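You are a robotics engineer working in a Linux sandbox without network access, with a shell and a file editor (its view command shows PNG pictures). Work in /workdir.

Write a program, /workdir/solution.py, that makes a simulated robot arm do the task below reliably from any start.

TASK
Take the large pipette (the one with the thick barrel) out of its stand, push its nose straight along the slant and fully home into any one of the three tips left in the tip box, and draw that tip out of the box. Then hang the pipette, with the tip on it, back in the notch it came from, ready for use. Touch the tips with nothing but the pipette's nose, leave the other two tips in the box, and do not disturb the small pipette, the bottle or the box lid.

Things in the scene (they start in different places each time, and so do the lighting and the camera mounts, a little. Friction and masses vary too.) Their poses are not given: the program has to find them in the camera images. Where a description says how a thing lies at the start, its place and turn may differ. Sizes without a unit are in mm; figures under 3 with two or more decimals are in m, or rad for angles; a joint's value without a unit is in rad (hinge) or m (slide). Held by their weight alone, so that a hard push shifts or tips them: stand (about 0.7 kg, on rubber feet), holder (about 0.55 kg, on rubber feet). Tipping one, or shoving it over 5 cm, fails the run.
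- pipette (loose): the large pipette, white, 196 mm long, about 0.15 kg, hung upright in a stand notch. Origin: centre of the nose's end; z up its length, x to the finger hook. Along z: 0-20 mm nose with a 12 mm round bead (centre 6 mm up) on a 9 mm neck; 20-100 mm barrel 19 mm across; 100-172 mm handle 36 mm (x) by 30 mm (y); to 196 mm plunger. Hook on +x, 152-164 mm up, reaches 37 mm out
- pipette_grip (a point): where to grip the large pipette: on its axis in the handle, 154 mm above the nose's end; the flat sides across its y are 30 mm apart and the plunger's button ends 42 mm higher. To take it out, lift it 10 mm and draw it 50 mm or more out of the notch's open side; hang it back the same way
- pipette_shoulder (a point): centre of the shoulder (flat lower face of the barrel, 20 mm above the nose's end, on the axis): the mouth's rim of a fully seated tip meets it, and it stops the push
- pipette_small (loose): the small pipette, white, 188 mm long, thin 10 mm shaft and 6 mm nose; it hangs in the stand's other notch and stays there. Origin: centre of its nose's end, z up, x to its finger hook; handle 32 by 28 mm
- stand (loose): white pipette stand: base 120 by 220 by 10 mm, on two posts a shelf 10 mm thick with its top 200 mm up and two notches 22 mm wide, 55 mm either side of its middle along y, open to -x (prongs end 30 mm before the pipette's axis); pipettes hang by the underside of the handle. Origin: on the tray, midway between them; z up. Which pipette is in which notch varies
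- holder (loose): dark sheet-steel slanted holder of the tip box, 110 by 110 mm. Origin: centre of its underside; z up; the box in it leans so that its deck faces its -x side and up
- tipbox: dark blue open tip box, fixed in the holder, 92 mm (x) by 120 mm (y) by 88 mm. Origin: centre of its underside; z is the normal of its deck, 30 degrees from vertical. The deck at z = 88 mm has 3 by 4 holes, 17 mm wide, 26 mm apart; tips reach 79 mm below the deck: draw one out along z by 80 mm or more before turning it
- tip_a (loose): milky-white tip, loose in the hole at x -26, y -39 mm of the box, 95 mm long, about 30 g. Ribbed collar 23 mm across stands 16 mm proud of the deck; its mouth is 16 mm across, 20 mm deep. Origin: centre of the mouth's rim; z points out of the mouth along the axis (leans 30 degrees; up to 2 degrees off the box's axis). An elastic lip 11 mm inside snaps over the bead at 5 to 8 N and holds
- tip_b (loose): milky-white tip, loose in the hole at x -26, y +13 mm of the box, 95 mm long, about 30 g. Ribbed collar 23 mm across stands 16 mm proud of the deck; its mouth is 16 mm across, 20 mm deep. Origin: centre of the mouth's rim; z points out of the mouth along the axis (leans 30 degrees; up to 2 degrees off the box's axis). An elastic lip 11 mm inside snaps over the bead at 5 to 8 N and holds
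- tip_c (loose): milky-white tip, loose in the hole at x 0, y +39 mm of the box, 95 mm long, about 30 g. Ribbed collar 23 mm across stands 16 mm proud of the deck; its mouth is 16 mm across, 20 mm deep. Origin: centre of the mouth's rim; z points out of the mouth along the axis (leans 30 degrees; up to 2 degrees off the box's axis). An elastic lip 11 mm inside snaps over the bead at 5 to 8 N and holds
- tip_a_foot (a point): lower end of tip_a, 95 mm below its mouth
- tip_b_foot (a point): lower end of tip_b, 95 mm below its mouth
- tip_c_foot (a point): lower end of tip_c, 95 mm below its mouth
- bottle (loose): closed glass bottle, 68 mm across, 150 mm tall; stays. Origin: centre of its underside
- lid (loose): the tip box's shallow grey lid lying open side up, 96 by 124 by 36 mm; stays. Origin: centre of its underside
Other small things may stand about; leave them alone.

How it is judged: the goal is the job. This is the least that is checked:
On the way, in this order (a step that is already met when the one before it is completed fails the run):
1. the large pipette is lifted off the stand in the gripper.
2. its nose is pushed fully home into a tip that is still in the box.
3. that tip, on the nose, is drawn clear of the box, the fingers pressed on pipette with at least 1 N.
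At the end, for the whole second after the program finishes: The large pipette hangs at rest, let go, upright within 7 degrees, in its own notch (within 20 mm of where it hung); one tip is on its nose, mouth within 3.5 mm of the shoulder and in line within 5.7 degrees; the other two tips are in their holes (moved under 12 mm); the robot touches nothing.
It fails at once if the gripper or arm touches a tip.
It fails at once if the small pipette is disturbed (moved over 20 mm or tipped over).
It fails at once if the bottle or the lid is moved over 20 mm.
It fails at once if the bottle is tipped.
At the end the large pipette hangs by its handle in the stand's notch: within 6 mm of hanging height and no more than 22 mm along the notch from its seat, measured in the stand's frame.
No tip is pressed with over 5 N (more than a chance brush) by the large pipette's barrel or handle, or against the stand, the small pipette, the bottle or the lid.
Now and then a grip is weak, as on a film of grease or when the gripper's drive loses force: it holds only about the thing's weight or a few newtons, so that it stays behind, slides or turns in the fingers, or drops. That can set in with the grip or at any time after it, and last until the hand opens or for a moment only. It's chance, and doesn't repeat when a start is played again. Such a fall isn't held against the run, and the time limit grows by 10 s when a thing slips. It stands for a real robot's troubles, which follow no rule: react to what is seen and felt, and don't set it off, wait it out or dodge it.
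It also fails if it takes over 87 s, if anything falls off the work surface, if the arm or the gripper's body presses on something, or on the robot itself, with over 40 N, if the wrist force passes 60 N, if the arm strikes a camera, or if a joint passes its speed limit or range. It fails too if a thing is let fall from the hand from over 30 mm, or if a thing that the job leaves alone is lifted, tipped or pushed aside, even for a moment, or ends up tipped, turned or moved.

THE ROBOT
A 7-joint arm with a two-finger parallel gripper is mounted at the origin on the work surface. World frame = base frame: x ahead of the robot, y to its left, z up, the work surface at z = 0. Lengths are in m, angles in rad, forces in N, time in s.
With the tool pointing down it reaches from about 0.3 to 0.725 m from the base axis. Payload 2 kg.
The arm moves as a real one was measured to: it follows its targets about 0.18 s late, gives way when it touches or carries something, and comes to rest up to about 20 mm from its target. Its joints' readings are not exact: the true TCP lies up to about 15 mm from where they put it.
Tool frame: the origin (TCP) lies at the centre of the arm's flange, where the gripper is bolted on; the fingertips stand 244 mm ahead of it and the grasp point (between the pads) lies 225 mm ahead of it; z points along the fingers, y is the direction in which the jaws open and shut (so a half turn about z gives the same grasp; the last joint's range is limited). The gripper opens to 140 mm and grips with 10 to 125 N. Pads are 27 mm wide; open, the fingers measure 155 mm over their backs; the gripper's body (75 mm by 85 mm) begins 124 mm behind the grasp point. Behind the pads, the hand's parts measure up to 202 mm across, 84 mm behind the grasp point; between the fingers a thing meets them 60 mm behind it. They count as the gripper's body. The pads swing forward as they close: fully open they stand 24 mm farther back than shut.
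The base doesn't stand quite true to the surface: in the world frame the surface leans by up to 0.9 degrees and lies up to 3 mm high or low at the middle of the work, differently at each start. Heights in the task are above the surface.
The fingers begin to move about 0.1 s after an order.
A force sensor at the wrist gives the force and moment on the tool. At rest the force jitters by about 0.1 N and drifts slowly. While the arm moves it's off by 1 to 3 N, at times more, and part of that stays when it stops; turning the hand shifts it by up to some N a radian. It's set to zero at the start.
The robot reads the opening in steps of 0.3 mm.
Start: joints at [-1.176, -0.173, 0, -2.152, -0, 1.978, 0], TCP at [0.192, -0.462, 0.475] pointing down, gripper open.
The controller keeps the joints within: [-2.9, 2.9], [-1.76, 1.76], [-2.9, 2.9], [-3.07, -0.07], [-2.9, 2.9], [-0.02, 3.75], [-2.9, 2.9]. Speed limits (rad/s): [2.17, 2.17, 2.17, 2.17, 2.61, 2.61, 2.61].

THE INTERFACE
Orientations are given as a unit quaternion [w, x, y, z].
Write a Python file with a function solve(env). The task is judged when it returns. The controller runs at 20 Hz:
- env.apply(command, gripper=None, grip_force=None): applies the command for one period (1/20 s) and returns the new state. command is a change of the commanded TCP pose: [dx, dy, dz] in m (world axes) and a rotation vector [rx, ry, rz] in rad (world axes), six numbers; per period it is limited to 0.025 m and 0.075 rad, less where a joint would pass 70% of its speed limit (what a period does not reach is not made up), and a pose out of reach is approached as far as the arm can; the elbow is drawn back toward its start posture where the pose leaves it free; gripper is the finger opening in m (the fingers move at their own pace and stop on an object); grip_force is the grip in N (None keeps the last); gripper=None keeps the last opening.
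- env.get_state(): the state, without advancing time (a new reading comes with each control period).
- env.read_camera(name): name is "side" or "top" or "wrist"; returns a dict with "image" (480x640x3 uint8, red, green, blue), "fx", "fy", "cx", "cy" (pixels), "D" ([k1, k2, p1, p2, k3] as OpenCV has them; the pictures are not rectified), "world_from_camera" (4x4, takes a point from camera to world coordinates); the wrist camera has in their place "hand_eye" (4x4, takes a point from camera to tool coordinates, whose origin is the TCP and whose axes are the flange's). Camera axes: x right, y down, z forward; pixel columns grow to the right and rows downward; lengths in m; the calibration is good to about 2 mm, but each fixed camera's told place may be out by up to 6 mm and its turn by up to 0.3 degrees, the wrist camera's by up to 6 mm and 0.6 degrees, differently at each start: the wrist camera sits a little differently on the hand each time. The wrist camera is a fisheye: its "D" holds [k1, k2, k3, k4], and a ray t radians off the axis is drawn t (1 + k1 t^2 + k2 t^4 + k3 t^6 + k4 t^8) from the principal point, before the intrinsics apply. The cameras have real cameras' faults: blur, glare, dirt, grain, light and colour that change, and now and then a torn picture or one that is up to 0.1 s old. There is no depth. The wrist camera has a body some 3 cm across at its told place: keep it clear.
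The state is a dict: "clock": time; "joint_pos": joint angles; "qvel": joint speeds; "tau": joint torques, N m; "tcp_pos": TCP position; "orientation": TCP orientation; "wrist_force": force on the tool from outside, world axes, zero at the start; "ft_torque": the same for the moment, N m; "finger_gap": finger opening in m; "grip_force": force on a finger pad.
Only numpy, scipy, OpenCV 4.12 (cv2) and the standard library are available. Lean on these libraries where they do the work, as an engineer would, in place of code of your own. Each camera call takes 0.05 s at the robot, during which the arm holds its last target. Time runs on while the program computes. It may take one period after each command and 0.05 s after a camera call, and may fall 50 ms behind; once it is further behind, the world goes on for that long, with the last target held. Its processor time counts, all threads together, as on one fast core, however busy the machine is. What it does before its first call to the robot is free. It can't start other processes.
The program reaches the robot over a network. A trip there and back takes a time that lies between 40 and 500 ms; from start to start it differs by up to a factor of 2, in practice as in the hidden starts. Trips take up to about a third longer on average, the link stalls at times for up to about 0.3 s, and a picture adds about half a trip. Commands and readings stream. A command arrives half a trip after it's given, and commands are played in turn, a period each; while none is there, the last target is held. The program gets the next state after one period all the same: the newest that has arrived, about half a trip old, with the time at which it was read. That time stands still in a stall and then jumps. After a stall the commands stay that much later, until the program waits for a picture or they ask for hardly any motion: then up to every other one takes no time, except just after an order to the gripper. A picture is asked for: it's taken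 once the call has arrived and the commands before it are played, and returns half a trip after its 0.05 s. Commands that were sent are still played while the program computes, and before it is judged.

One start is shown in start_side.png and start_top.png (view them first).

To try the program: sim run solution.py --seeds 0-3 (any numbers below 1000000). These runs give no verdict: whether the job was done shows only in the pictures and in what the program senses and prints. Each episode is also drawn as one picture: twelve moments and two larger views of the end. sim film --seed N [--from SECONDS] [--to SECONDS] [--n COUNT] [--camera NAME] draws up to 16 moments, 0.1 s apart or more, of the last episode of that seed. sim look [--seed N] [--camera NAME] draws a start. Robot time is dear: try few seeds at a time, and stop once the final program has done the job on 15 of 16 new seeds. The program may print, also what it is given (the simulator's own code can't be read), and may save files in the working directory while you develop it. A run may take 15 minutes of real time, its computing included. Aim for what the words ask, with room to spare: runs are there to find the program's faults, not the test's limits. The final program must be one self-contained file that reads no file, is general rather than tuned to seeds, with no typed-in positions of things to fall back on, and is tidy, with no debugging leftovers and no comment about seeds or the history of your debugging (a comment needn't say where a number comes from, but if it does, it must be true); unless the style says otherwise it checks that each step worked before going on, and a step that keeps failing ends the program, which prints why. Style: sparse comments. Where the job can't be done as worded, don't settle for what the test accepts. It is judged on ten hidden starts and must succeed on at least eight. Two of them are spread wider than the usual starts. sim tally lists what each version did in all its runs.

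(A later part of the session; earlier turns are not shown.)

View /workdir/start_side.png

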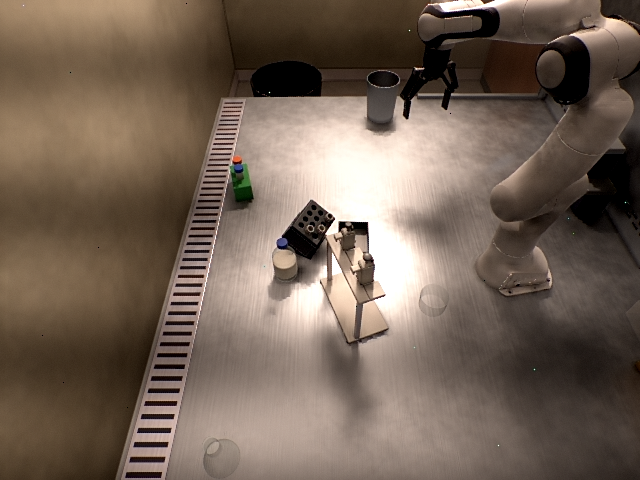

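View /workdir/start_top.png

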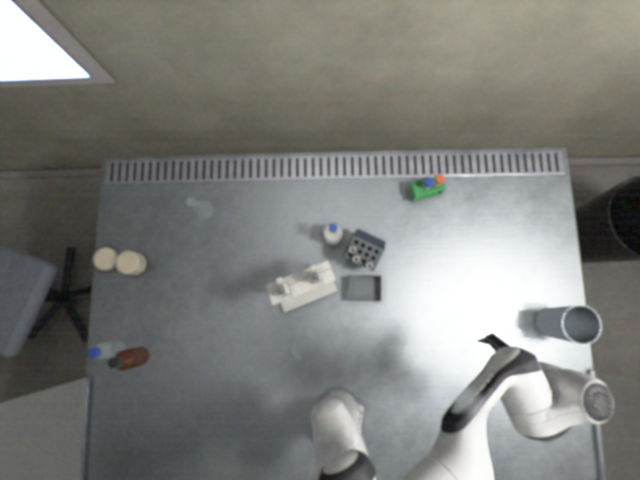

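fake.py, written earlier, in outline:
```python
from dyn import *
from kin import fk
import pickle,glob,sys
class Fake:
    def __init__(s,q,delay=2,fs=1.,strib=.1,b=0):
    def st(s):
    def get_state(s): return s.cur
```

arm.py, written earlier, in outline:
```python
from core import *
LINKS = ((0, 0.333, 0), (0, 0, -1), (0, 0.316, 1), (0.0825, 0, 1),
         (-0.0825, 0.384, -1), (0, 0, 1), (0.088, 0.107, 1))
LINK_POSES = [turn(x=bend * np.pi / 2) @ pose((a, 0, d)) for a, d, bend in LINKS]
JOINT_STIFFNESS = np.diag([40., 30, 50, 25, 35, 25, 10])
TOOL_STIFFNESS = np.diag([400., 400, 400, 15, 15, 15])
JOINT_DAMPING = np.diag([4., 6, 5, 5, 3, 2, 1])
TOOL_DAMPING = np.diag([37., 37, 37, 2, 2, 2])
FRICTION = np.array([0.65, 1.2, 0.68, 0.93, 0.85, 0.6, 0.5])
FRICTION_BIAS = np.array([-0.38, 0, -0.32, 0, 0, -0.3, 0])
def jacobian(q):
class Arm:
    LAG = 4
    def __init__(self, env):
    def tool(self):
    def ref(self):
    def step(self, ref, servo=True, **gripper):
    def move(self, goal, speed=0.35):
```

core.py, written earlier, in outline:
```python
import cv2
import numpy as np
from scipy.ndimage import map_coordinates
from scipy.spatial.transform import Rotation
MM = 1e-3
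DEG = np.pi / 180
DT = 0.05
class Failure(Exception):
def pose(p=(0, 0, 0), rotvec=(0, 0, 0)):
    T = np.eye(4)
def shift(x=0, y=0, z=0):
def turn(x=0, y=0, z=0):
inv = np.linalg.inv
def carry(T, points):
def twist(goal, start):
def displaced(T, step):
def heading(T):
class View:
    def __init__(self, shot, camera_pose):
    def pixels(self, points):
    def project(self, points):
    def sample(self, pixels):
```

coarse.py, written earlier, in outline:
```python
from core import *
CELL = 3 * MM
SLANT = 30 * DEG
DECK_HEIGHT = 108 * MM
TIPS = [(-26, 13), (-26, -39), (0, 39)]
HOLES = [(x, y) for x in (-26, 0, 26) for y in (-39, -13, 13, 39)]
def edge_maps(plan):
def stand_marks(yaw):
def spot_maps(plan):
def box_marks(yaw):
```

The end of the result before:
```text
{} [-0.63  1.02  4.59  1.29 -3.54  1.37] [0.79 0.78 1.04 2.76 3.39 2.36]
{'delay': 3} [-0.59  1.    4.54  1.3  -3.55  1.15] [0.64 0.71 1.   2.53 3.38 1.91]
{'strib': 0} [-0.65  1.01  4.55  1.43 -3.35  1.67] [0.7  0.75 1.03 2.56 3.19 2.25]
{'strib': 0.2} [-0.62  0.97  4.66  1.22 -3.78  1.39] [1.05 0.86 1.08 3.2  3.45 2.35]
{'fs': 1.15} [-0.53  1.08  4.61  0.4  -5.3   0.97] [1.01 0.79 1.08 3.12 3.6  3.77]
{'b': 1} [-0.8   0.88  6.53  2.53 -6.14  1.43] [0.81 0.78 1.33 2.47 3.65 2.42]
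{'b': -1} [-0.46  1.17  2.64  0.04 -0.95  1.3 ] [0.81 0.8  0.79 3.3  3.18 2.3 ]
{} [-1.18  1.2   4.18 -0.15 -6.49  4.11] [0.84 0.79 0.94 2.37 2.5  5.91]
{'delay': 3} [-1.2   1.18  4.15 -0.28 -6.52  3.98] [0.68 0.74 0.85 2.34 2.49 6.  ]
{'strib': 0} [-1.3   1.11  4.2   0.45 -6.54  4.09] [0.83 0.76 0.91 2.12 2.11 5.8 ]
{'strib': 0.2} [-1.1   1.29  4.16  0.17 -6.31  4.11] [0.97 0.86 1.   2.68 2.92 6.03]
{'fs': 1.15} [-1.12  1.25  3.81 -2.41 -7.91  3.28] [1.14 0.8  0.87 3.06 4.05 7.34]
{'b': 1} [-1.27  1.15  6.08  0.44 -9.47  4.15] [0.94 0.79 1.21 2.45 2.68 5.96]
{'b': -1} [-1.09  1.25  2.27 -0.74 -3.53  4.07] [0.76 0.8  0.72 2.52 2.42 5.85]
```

```bash
cd /workdir; export OPENBLAS_NUM_THREADS=1; cat > tune.py <<'E'
from fake import *
import arm as A
from multiprocessing import Pool
D=turn(x=np.pi)
def ev(par,show=False):
    A.PAR.update(par);Arm.LAG=int(round(par['lag']));out=[]
    for q,kw,S,B in (([.3,0,.05,-1.8,0,1.8,.5],dict(delay=2,b=-3,strib=.05),pose((.57,.19,0),(0,0,-.5)),pose((.53,-.15,.108),(0,0,-.1))),([.5,0,.05,-1.8,0,1.8,.2],dict(delay=4,b=-3.5,strib=.1),pose((.5,.33,0),(0,0,.4)),pose((.6,-.1,.108),(0,0,-.7)))):
        e=Fake(np.array(q,float),**kw);a=Arm(e);a.trim=jacobian(e.q)[2]*2.5;B=B@turn(y=-.52)
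        def go(T,z):
            a.move(T);E=[]
            for i in range(30): a.step(T);E.append(np.linalg.norm((a.tool-T)@[0,0,z,1]))
            out.append(np.mean(E[12:])*1e3)
        def line(T,z,v):
            s=a.ref@[0,0,z,1];d=T@[0,0,z,1]-s;d/=np.linalg.norm(d);n=len(a.log);a.move(T,v)
            for i in range(8): a.step(T)
            P=np.array([x[2]@[0,0,z,1]-s for x in a.log[n:]]);out.append(np.linalg.norm(P-np.outer(P@d,d),axis=1).max()*1e3);out.append(np.linalg.norm((a.tool-T)@[0,0,z,1])*1e3)
        go(S@shift(5,55,540)@D,.23);go(S@shift(8,51,480)@D,.23);go(S@shift(6,52,479)@D,.23);line(S@shift(6,52,489)@D,.29,.04);line(S@shift(-60,52,489)@D,.29,.06)
        go(B@shift(0,0,420)@D,.38);go(B@shift(3,-2,405)@D,.38);line(B@shift(3,-2,385)@D,.38,.02);line(B@shift(3,-2,485)@D,.42,.06)
        go(S@shift(-50,52,489)@D,.29);line(S@shift(3,53,489)@D,.29,.04)
    if show: print(np.round(out,1).reshape(2,-1))
    return np.sqrt(np.mean(np.square(out)))
if __name__=='__main__':
    p=dict(ki=1.,f=.85,e0=.002,ah=2.,ff=.8,kp=.3,dr=.2,kd=.05,lag=4);print(ev(p,True));k=list(p);m=np.log(list(p.values()));sd=np.array([.6,.12,.6,.6,.2,.7,.8,.8,.15]);rng=np.random.default_rng(0)
    with Pool(4) as P:
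        for it in range(9):
            X=m+sd*rng.normal(size=(32,len(k)));y=np.array(P.map(ev,[dict(zip(k,np.exp(x))) for x in X]));E=X[np.argsort(y)[:8]];m=E.mean(0);sd=.7*sd+.3*E.std(0);print(np.sort(y)[:8].mean())
    p=dict(zip(k,np.exp(m).round(4).tolist()));print(p,ev(p,True))
E
time python3 tune.py
```

```text
[[1.  1.4 1.  1.6 1.2 1.4 1.5 2.8 1.3 1.  0.5 1.8 1.4 1.9 1.2 0.4]
 [2.3 2.  1.1 1.3 1.8 1.8 2.3 1.5 2.7 2.7 1.3 1.7 0.7 1.4 2.  1.4]]
1.6402108702249076
1.7077726847793806
1.520381520098041
1.498598439927408
1.3586470326546651
1.3446717088342865
1.2999822206639489
1.312994648276164
1.2801576114553364
1.2843794317757466
[[1.4 0.6 0.8 0.7 0.5 1.4 0.8 1.6 0.6 0.4 0.7 1.7 1.3 1.6 1.  1.1]
 [1.7 1.6 0.9 1.3 1.3 2.1 0.9 1.2 1.6 1.9 0.2 1.1 0.9 0.8 1.5 1.1]]
{'ki': 1.1717, 'f': 1.0399, 'e0': 0.0017, 'ah': 2.6518, 'ff': 1.0075, 'kp': 0.0841, 'dr': 0.3989, 'kd': 0.0235, 'lag': 4.3007} 1.2172917500409492

real	2m42.301s
user	10m19.971s
sys	0m0.125s
```

```bash
cd /workdir; cat > t4.py <<'E'
from core import *
import pickle,glob
I=[]
for f in sorted(glob.glob('d/p2*')):
    l,p=pickle.load(open(f,'rb'))[:2];row=[]
    for k in (3,6):
        c=p[k][1];v=View(c,c['hand_eye']);gap=p[k][3]['finger_gap']*1e3;print(gap)
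        im=cv2.resize((255*(c['image'][235:355,210:450,::-1]/255)**.55).astype('u1'),None,fx=4,fy=4,interpolation=cv2.INTER_CUBIC)
        z=144+np.sqrt(1e4-(gap/2-5)**2)
        for s in(-1,1):
            for P in ((-13.5,s*gap/2,z),(13.5,s*gap/2,z),(-13.5,s*(gap/2+7),z),(13.5,s*gap/2,z-65),(-13.5,s*gap/2,z-65)):
                u=(v.project(np.array(P)*MM)-(210,235)+.5)*4-.5;cv2.circle(im,tuple(np.rint(u).astype(int).tolist()),2,(0,0,255),-1)
        row.append(im)
    I.append(np.hstack(row))
cv2.imwrite('m.png',np.vstack(I))
E
python3 t4.py
```

View /workdir/m.png

```text
140.05800000000002
80.07300000000001
140.05800000000002
80.07300000000001
140.05800000000002
80.07300000000001
140.05800000000002
80.07300000000001
```

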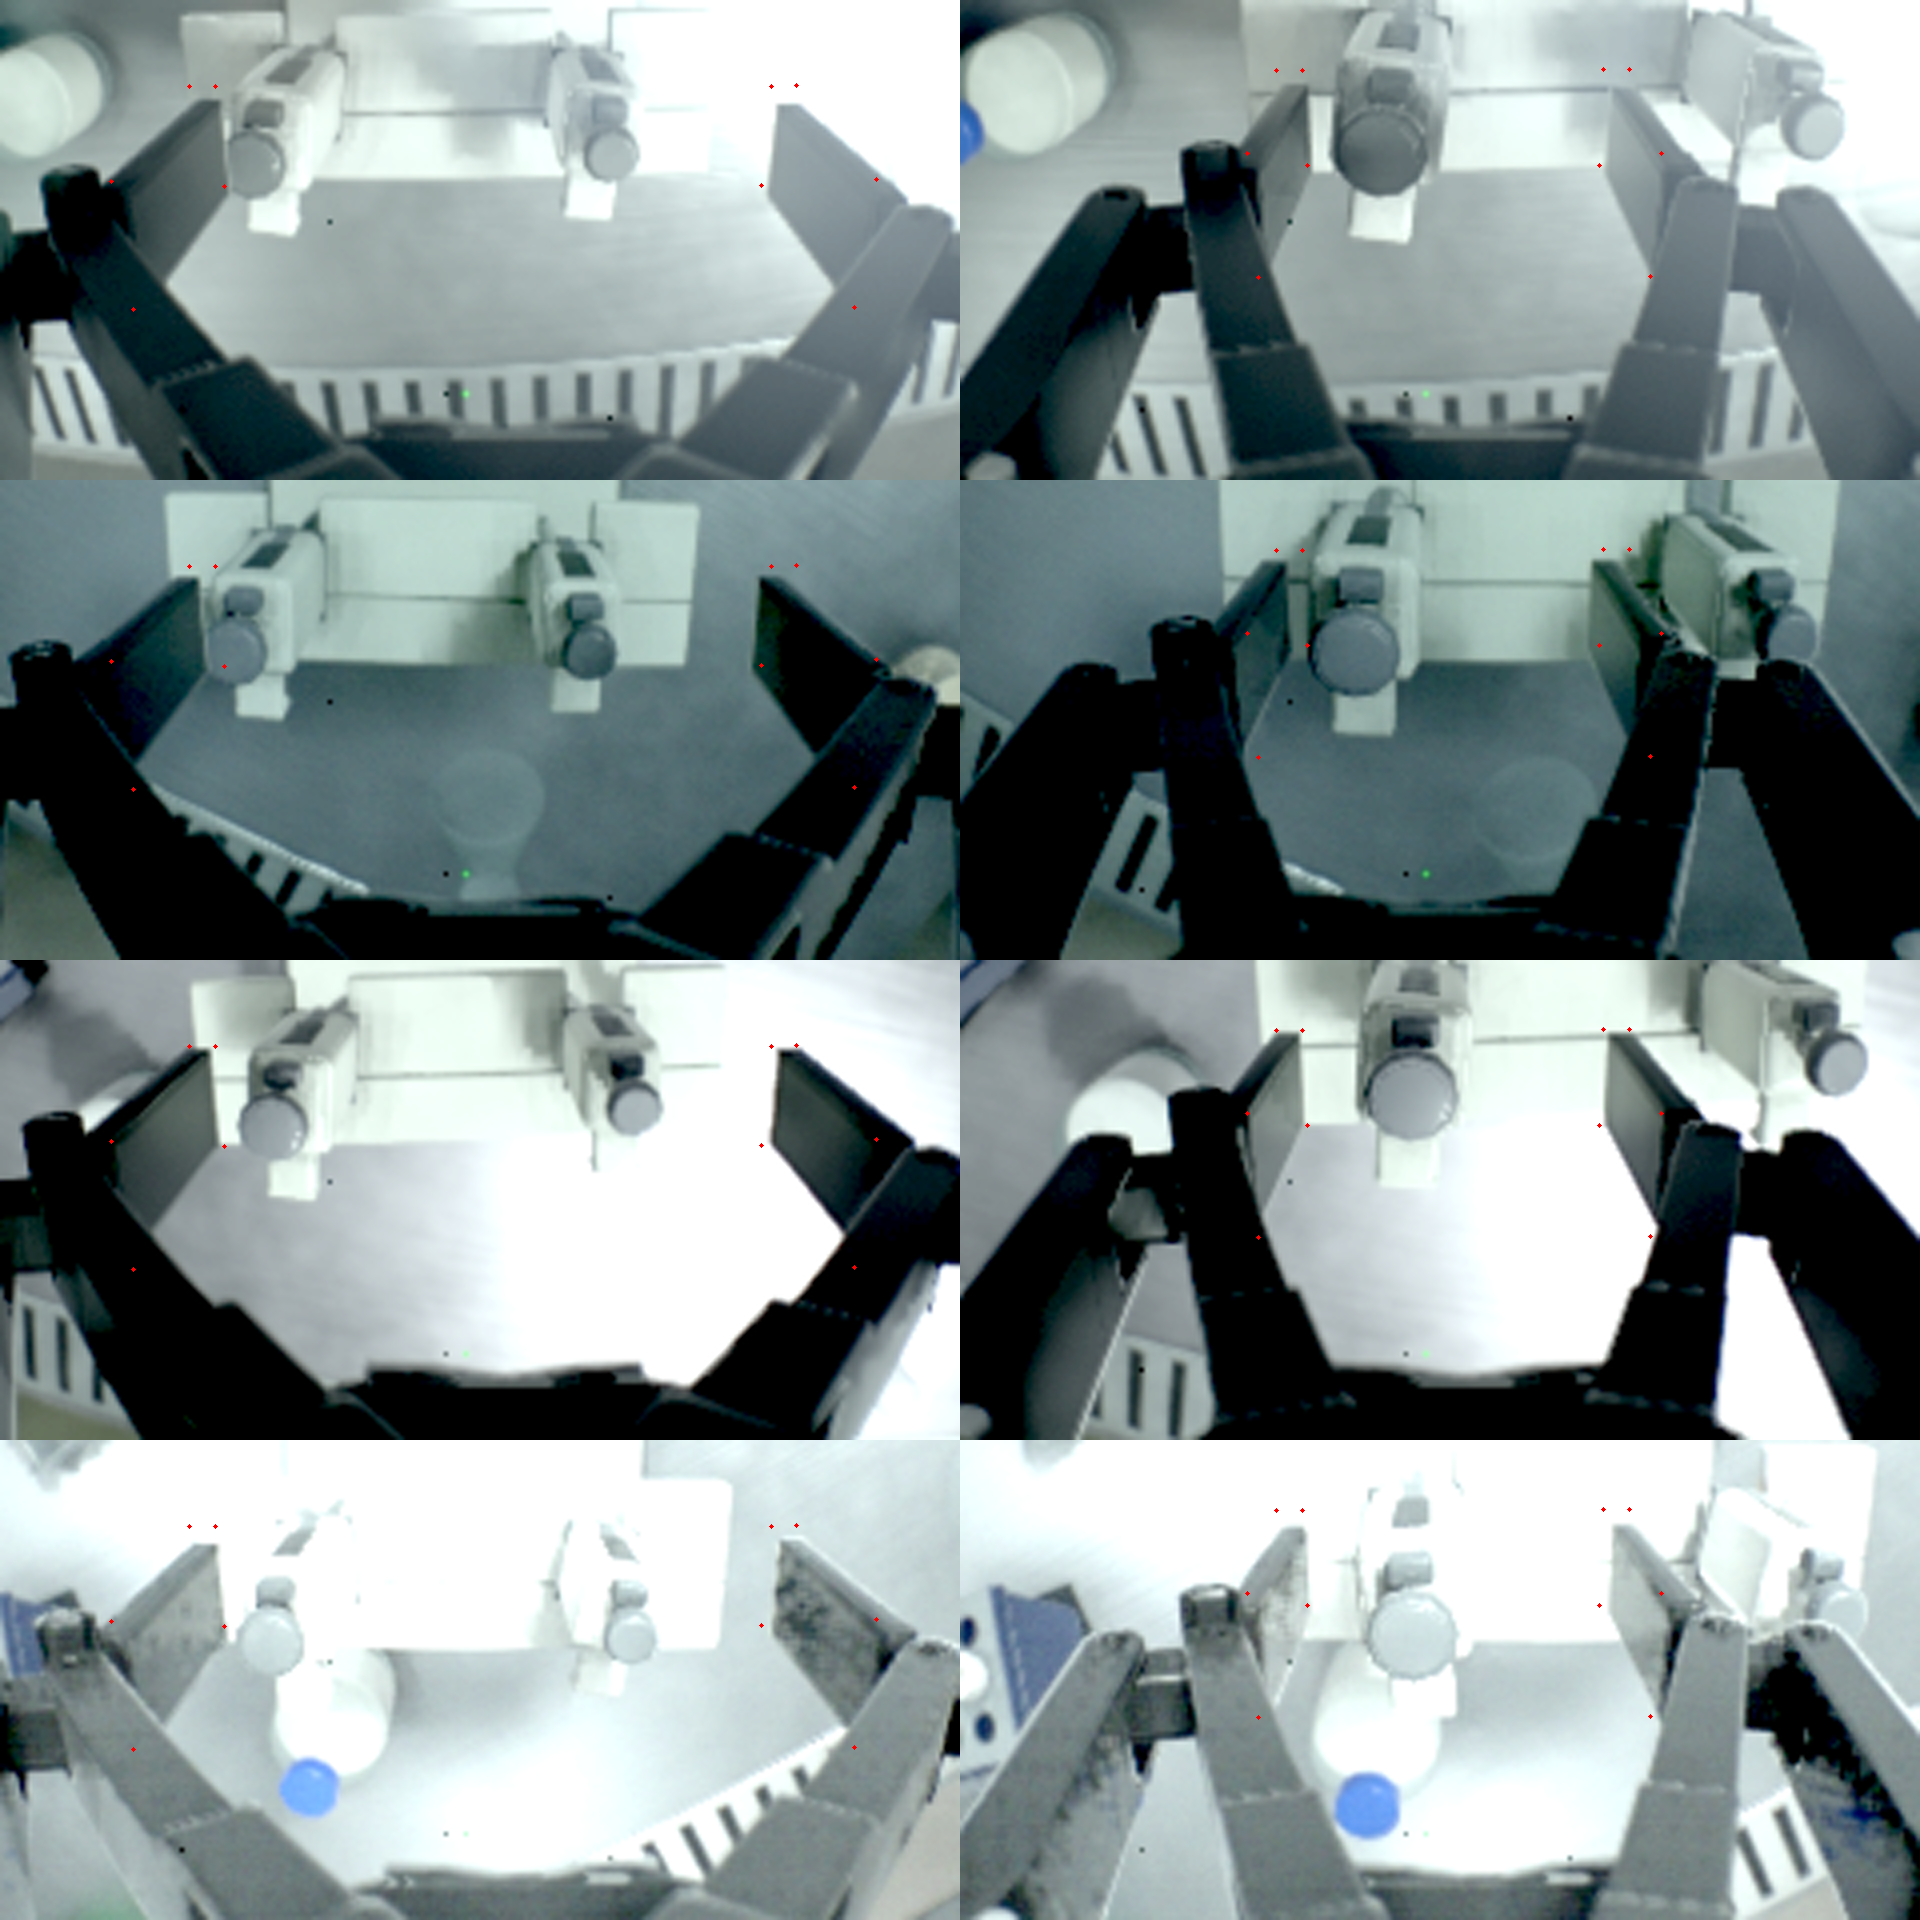

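```bash
cd /workdir; export OPENBLAS_NUM_THREADS=1; cat > vis.py <<'E'
from core import *
# ---------------------------------------------------------------- fitting outlines to pictures

DARK, LIGHT, EITHER = (1, 0.15), (0.4, 1), (1, 1)


def line(a, b, inside, tone, piece=10):
    """An edge, cut into pieces of five points. `tone` is how the side with `inside` looks."""
    count = max(1, round(np.linalg.norm(np.subtract(b, a)) / piece))
    points = np.linspace(a, b, 10 * count + 1)[1::2].reshape(count, 5, 3)
    return [(p, inside, tone) for p in points]


def outline(corners, tone, piece=10, inset=1.5):
    corners, pieces = np.array(corners, float), []
    for a, b in zip(corners, np.roll(corners, -1, 0)):
        along = inset * (b - a) / np.linalg.norm(b - a)
        pieces += line(a + along, b - along, corners.mean(0), tone, piece)
    return pieces


def rectangle(x0, x1, y0, y1, z):
    return [(x0, y0, z), (x0, y1, z), (x1, y1, z), (x1, y0, z)]


def arc(centre, radius, tone, count=8, start=0, stop=360):
    angle = np.linspace(start, stop, 10 * count + 1)[1::2].reshape(count, 5) * DEG
    points = centre + radius * np.stack([np.cos(angle), np.sin(angle), 0 * angle], -1)
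    return [(p, centre, tone) for p in points]


class Shape:
    """Edges to look for, and blocks (two corners each) that hide what is behind them; in mm."""

    def __init__(self, pieces, blocks=()):
        points, inside, tones = zip(*pieces)
        self.points, self.inside = np.array(points) * MM, np.array(inside) * MM
        self.tones, self.blocks = np.array(tones), np.reshape(blocks, (-1, 2, 3)) * MM

    def hides(self, eye, points):
        rays = points - eye + 1e-12
        crossings = (self.blocks[:, :, None] - eye) / rays
        enter, leave = crossings.min(1).max(-1), crossings.max(1).min(-1)
        return ((enter < leave) & (leave > 0) & (enter < 0.993)).any(0)


class Frame:
    """An uncertain pose: a guess, its spread along and about its own axes, and a correction."""

    def __init__(self, guess, mm, degrees):
        self.guess = guess
        self.spread = np.r_[np.ones(3) * mm * MM, np.ones(3) * degrees * DEG]
        self.scaled = np.zeros(6)

    @property
    def pose(self):
        return self.guess @ pose(*np.split(self.scaled * self.spread, 2))


class Sighting:
    """A shape in a view. `chain` holds the poses and Frames from the camera to the shape."""

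    def __init__(self, view, shape, chain):
        self.view, self.shape, self.chain = view, shape, chain

    def locate(self):
        T, self.joints = np.eye(4), []
        for link in self.chain:
            T = T @ getattr(link, "pose", link)
            self.joints.append((link, T))
        self.pose = T

    def cull(self, sightings):
        ends = carry(self.pose, self.shape.points[:, ::2]).reshape(-1, 3)
        hidden = np.zeros(len(ends), bool)
        for other in sightings:
            if other.view is self.view:
                T = inv(other.pose)
                hidden |= other.shape.hides(T[:3, 3], carry(T, ends))
        self.seen = ~hidden.reshape(-1, 3).any(1)

    def profile(self, reach):
        """Edge strength across each piece, up to `reach` pixels either way."""
        pixels = self.view.pixels(carry(self.pose, self.shape.points[self.seen]))
        inside = self.view.pixels(carry(self.pose, self.shape.inside[self.seen]))
        normals = np.gradient(pixels, axis=1)[..., ::-1] * (1, -1)
        normals /= np.linalg.norm(normals, axis=-1, keepdims=True) + 1e-9
        normals *= np.where(((pixels[:, 2] - inside) * normals[:, 2]).sum(1) < 0, -1, 1)[:, None, None]
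        steps = np.arange(-reach - 0.5, reach + 0.6, 0.5)
        grey = self.view.sample(pixels[:, :, None] + normals[:, :, None] * steps[:, None]).mean(1)
        self.slope = grey[:, 2:] - grey[:, :-2]
        size = np.abs(self.slope)
        tones = self.shape.tones[self.seen]
        self.centres, self.normals, self.steps = pixels[:, 2], normals[:, 2], steps[1:-1]
        self.glaring = grey.max(1) > 248
        floor = 3 + 0.4 * size.max(1, keepdims=True)
        return 1.4 * size / (size + floor) * np.where(self.slope > 0, tones[:, :1], tones[:, 1:])

    def match(self, reach):
        strength = self.profile(reach)[:, 1:-1]
        size, steps = np.abs(self.slope), self.steps[1:-1]
        peaks = (size[:, 1:-1] >= size[:, :-2]) & (size[:, 1:-1] > size[:, 2:])
        strength = strength * peaks
        best = (strength * np.exp(-(steps / reach) ** 2)).argmax(1)
        rows = np.arange(len(best))
        a, b, c = (size[rows, best + k] for k in range(3))
        offset = steps[best] + np.clip(0.25 * (c - a) / (2 * b - a - c + 1e-6), -0.25, 0.25)
        self.found = self.centres + self.normals * offset[:, None]
        self.strength = strength[rows, best]
        # Bright areas bleed over dark ones, the more so when they are blown out.
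        self.bleed = np.sign(self.slope[rows, best + 1])[:, None] * np.c_[~self.glaring, self.glaring]

    def linearise(self, frames):
        points = carry(self.pose, self.shape.points[self.seen, 2])
        probes = points[:, None] + 1e-5 * np.eye(4, 3, -1)
        across = ((self.view.pixels(probes) - self.found[:, None]) * self.normals[:, None]).sum(-1)
        slope = (across[:, 1:] - across[:, :1]) / 1e-5
        J = np.zeros((len(points), len(frames), 6))
        for link, T in self.joints:
            if isinstance(link, Frame) and link in frames:
                moment = np.cross(points - T[:3, 3], slope)
                J[:, frames.index(link)] = np.c_[slope @ T[:3, :3], moment @ T[:3, :3]] * link.spread
        return across[:, 0], J.reshape(len(points), 6 * len(frames))


def prepare(sightings):
    for s in sightings:
        s.locate()
    for s in sightings:
        s.cull(sightings)


def fit(frames, sightings, reaches=(4, 3, 2, 2)):
    """Correct the frames so that the shapes' edges lie on the pictures' edges."""
    bleed = np.zeros(2)
    for reach in reaches:
        prepare(sightings)
        for s in sightings:
            s.match(reach)
        for _ in range(3):
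            prior = np.r_[np.concatenate([f.scaled for f in frames]), bleed]
            H, g = np.eye(len(prior)), prior
            for s in sightings:
                s.locate()
                miss, J = s.linearise(frames)
                miss, J = miss - 0.3 * s.bleed @ bleed, np.c_[J, -0.3 * s.bleed]
                weight = s.strength ** 2 / (1 + (4 * miss / reach) ** 2) / 0.5 ** 2
                H, g = H + (J.T * weight) @ J, g + (J.T * weight) @ miss
                s.support = s.strength * np.exp(-0.5 * (miss / 0.6) ** 2)
                s.miss = miss  #DBG
            step = -np.linalg.solve(H, g)
            bleed += step[-2:]
            for frame, part in zip(frames, step[:-2].reshape(-1, 6)):
                frame.scaled = frame.scaled + part
    fit.bleed = bleed * .3; fit.H = H  #DBG
    for s in sightings:
        s.locate()


def slide(frame, sightings, moves, others=()):
    """Shift a frame's guess by the one of `moves` (mm, its own axes) that meets most edges."""
    prepare([*sightings, *others])
    score = np.zeros(len(moves))
    for s in sightings:
        s.profile(1)
        s.found = s.centres
        offsets = s.linearise([frame])[1][:, :3] / frame.spread[:3] @ moves.T * MM
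        reach = np.ceil(np.abs(offsets).max(initial=1))
        score += np.take_along_axis(s.profile(reach), np.rint(2 * (offsets + reach)).astype(int), 1).sum(0)
    frame.guess = frame.guess @ shift(*moves[score.argmax()])


def lattice(x, y, z, step):
    axes = [step * np.arange(-(r // step), r // step + 1) for r in (x, y, z)]
    return np.stack(np.meshgrid(*axes), -1).reshape(-1, 3)


def support(sightings):
    """The share of the visible edges that the pictures bear out."""
    values = np.concatenate([s.support for s in sightings])
    return values.sum() / max(len(values), 1)
E
cat > shapes.py <<'E'
from vis import *
from coarse import TIPS,HOLES
def hand_shape(gap):
    half = gap / MM / 2
    end = 144 + np.sqrt(100 ** 2 - (half - 5) ** 2)
    pieces, blocks = [], [(-36, -100, 40), (36, 100, 98)]
    for side in (-1, 1):
        y, back = side * half, side * (half + 6)
        inside = (0, side * (half + 2), end - 20)
        pieces += line((-9, y, end), (9, y, end), inside, DARK, 6)
        pieces += line((12, y, end - 4), (12, y, end - 34), inside, DARK)
        pieces += line((-12, back, end - 4), (-12, back, end - 44), inside, DARK)
        pieces += line((-12, y + side, end), (-12, back - side, end), inside, DARK)
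        blocks += [(-11, y + side, end - 70), (11, back - side, end - 1),
                   (-20, y + side * 2, 98), (20, side * 100, end - 66),
                   (-20, y / 2, 60), (20, side * 100, end - 105)]
    return Shape(pieces, blocks)


def stand_shape():
    pieces = outline(rectangle(-60, 60, -110, 110, 10), LIGHT, 16, 4)
    shelf = (10, 0, 200)
    pieces += line((42, -107, 200), (42, 107, 200), shelf, LIGHT, 12)
    blocks = [(16, -110, 190), (42, 110, 200)]
    for y0, y1 in ((-110, -66), (-44, 44), (66, 110)):
        prong = (-5, (y0 + y1) / 2, 200)
        pieces += line((-25, y0 + 2, 200), (-25, y1 - 2, 200), prong, LIGHT, 12)
        for y in (y0, y1):
            pieces += line((-23, y, 200), (40 if abs(y) == 110 else 14, y, 200), prong, LIGHT, 9)
        blocks += [(-25, y0, 190), (16, y1, 200)]
    for y in (-102, 102):
        blocks += [(26, y - 7, 10), (40, y + 7, 190)]
    return Shape(pieces, blocks)


def pipette_shape(x, y, length, button, barrel):
    top = length - 24
    pieces = arc((0, 0, length - 1), button, DARK, 12)
    pieces += outline(rectangle(-x + 1, -x + 10, -5, 5, top + 9), DARK, 8)[:2]
    pieces += outline(rectangle(-x + 1, -x + 10, -5, 5, top + 9), DARK, 8)[3:]
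    pieces += outline([(-x, -6, top - 50), (-x, 6, top - 50), (-x, 6, top - 20), (-x, -6, top - 20)], DARK)
    hook = (x + 8, 0, top - 8)
    pieces += line((x + 19, -6, top - 8), (x + 19, 6, top - 8), hook, LIGHT, 6)
    for side in (-1, 1):
        pieces += line((x + 8, side * 8, top - 8), (x + 17, side * 8, top - 8), hook, LIGHT)
        pieces += line((0, side * barrel, 22), (0, side * barrel, 62), (0, 0, 42), EITHER)
    return Shape(pieces, [(-x, -y, 100), (x, y, top), (-7, -7, top), (7, 7, length - 2),
                          (x, -8, top - 20), (x + 18, 8, top - 9)])


def box_shape():
    pieces, blocks = [], []
    for x, y in HOLES:
        if (x, y) in TIPS:
            pieces += arc((x, y, 16), 11.5, LIGHT)
            blocks += [(x - 10, y - 10, 0), (x + 10, y + 10, 15)]
        else:
            pieces += arc((x, y, 0), 8.5, DARK)
    return Shape(pieces, blocks)


STAND, BOX = stand_shape(), box_shape()
LARGE, SMALL = pipette_shape(18, 15, 196, 10, 9.5), pipette_shape(16, 14, 188, 8, 5)
E
cat > dbg.py <<'E'
from vis import *
def draw(view,sights,c=(330,250),r=80,size=640,gamma=.7):
    k=size/2/r;o=np.array(c)-r
    im=cv2.resize((255*(view.shot['image'][o[1]:o[1]+2*r,o[0]:o[0]+2*r,::-1]/255)**gamma).astype('u1'),(size,size),interpolation=cv2.INTER_CUBIC)
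    for s in sights:
        if s.view is view:
            U=(view.pixels(carry(s.pose,s.shape.points[s.seen]))-o+.5)*k-.5
            for u,w in zip(U,s.support): cv2.polylines(im,[np.rint(u[1:4]*16).astype(np.int32)],False,(0,200,0) if w>.35 else (0,0,255),1,cv2.LINE_AA,4)
    return im
def sheet(I,n=3,f='m.png'):
    I=I+[I[0]*0]*(-len(I)%n);cv2.imwrite(f,np.vstack([np.hstack(I[k:k+n]) for k in range(0,len(I),n)]))
def off(f): return f.scaled*f.spread/np.r_[[MM]*3,[DEG]*3]
np.set_printoptions(precision=2,suppress=True,linewidth=220)
E
cat > t5.py <<'E'
from shapes import *
from dbg import *
import pickle,glob,time
O=[];M=[]
for f in sorted(glob.glob('d/start*')):
    o=pickle.load(open(f,'rb'));c=o['wrist'];v=View(c,None);m=Frame(np.eye(4),3.5,.35)
    s=Sighting(v,hand_shape(.14),[m,inv(c['hand_eye'])]);slide(m,[s],lattice(8,8,6,1));fit([m],[s],(2,2))
    e=((s.pose-inv(c['hand_eye']))@[0,0,.22,1])[:3]*1e3;print(e,support([s]),fit.bleed);O.append(e);M.append(s.miss)
print(np.mean(O,0),np.std(O,0));print(np.median([m for m in M if len(m)==22],0).reshape(2,-1))
I=[]
for f in sorted(glob.glob('d/p2*')):
    l,p,fx,S,B=pickle.load(open(f,'rb'));V=[View(x[1],None) for x in p];he=inv(p[0][1]['hand_eye'])
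    m=Frame(np.eye(4),3.5,.35);hs=[Sighting(v,hand_shape(x[3]['finger_gap']),[m,he]) for v,x in zip(V,p)]
    slide(m,hs[:2],lattice(8,8,6,1));fit([m],hs,(2,2));print('mount',m.pose[:3,3]*1e3,support(hs))
    for side in (1,-1):
        t=time.time();st=Frame(S,8,(1,1,3));L=Frame(shift(5,55*side,100),(2,1,.3),(.5,.5,5));Sm=Frame(shift(5,-55*side,100),(3,3,.3),(.5,.5,5));E=[Frame(np.eye(4),1.5,.2) for x in p]
        ss=[[Sighting(V[k],sh,[m,he,E[k],inv(p[k][2]),st,*ex]) for sh,ex in((STAND,[]),(LARGE,[L]),(SMALL,[Sm]))] for k in range(2,7)]
        slide(st,ss[0]+ss[1],lattice(20,20,12,2),hs);al=sum(ss,[]);fit([st],al+hs,(5,4));fit([m,st,L,Sm,*E[2:]],al+hs)
        print(side,[round(support(al[k::3]),2) for k in range(3)],twist(st.pose,S)*1e3,off(L),off(Sm),time.time()-t,fit.bleed)
    print(np.array([off(e) for e in E[2:]]),off(m))
    b=Frame(B,8,(2,1,3));bs=[Sighting(V[k],BOX,[m,he,E[k],inv(p[k][2]),b]) for k in (0,1)];slide(b,bs[:1],lattice(20,20,14,2),hs);fit([b,*E[:2]],bs+hs[:2]);print('box',support(bs),twist(b.pose,B)*1e3,off(E[0]),off(E[1]),fit.bleed)
    I+=[draw(V[0],bs+hs,size=480),draw(V[2],al+hs,size=480),draw(V[4],al+hs,size=480,r=50),draw(V[6],al+hs,size=480,r=50)]
sheet(I,4)
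E
python3 t5.py
```

View /workdir/m.png

```text
[-3.64  1.85 -3.04] 0.8780231055299823 [-0.08  0.  ]
[ 1.69  2.83 -3.85] 0.9131790403721438 [-0.01 -0.07]
[ 0.09 -0.7  -4.96] 0.9060032285660402 [0.08 0.  ]
[ 1.41  2.8  -1.08] 0.9072949875644338 [-0.23  0.  ]
[ 1.73 -6.09 -0.7 ] 0.9107814202292308 [0.05 0.  ]
[ 0.42 -3.06  1.4 ] 0.8855835636391124 [0.12 0.  ]
[-1.15 -0.79 -3.97] 0.9401200342188399 [-0.01  0.  ]
[ 2.    0.91 -6.94] 0.8724491336510103 [0.04 0.  ]
[-1.57  0.8  -4.19] 0.9277486687031207 [-0.04 -0.17]
[ 2.91 -1.24 -3.88] 0.9375052980922078 [0.01 0.  ]
[-3.64  1.66  0.84] 0.9023337229021156 [-0.11  0.  ]
[ 2.82  2.86 -0.18] 0.9019634880970471 [-0.13 -0.05]
[ 3.65 -1.01 -4.93] 0.9570637437034768 [0.01 0.  ]
[-0.5  -2.48 -6.42] 0.9509605162765844 [-0.04  0.  ]
[ 1.34  1.49 -3.46] 0.9303559271103224 [-0.12 -0.06]
[-4.97 -0.3  -7.71] 0.7909550112267832 [-0.16  0.08]
[-0.54  2.6  -5.12] 0.9097474125641077 [-0.18 -0.12]
[-0.37 -3.73 -7.  ] 0.9145254050994209 [0.07 0.  ]
[ 1.02  3.45 -5.82] 0.7733357567967271 [0.07 0.  ]
[-2.87 -0.7  -1.73] 0.9508277767535269 [-0.03  0.  ]
[-0.01  0.06 -3.64] [2.33 2.48 2.59]
numpy/_core/fromnumeric.py:3860: RuntimeWarning: Mean of empty slice.
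  return _methods._mean(a, axis=axis, dtype=dtype,
numpy/_core/_methods.py:144: RuntimeWarning: invalid value encountered in scalar divide
  ret = ret.dtype.type(ret / rcount)
Traceback (most recent call last):
  File "/workdir/t5.py", line 9, in <module>
    print(np.mean(O,0),np.std(O,0));print(np.median([m for m in M if len(m)==22],0).reshape(2,-1))
                                          ~~~~~~~~~~~~~~~~~~~~~~~~~~~~~~~~~~~~~~~~~~~~~~~~~^^^^^^
ValueError: cannot reshape array of size 1 into shape (2,newaxis)
```

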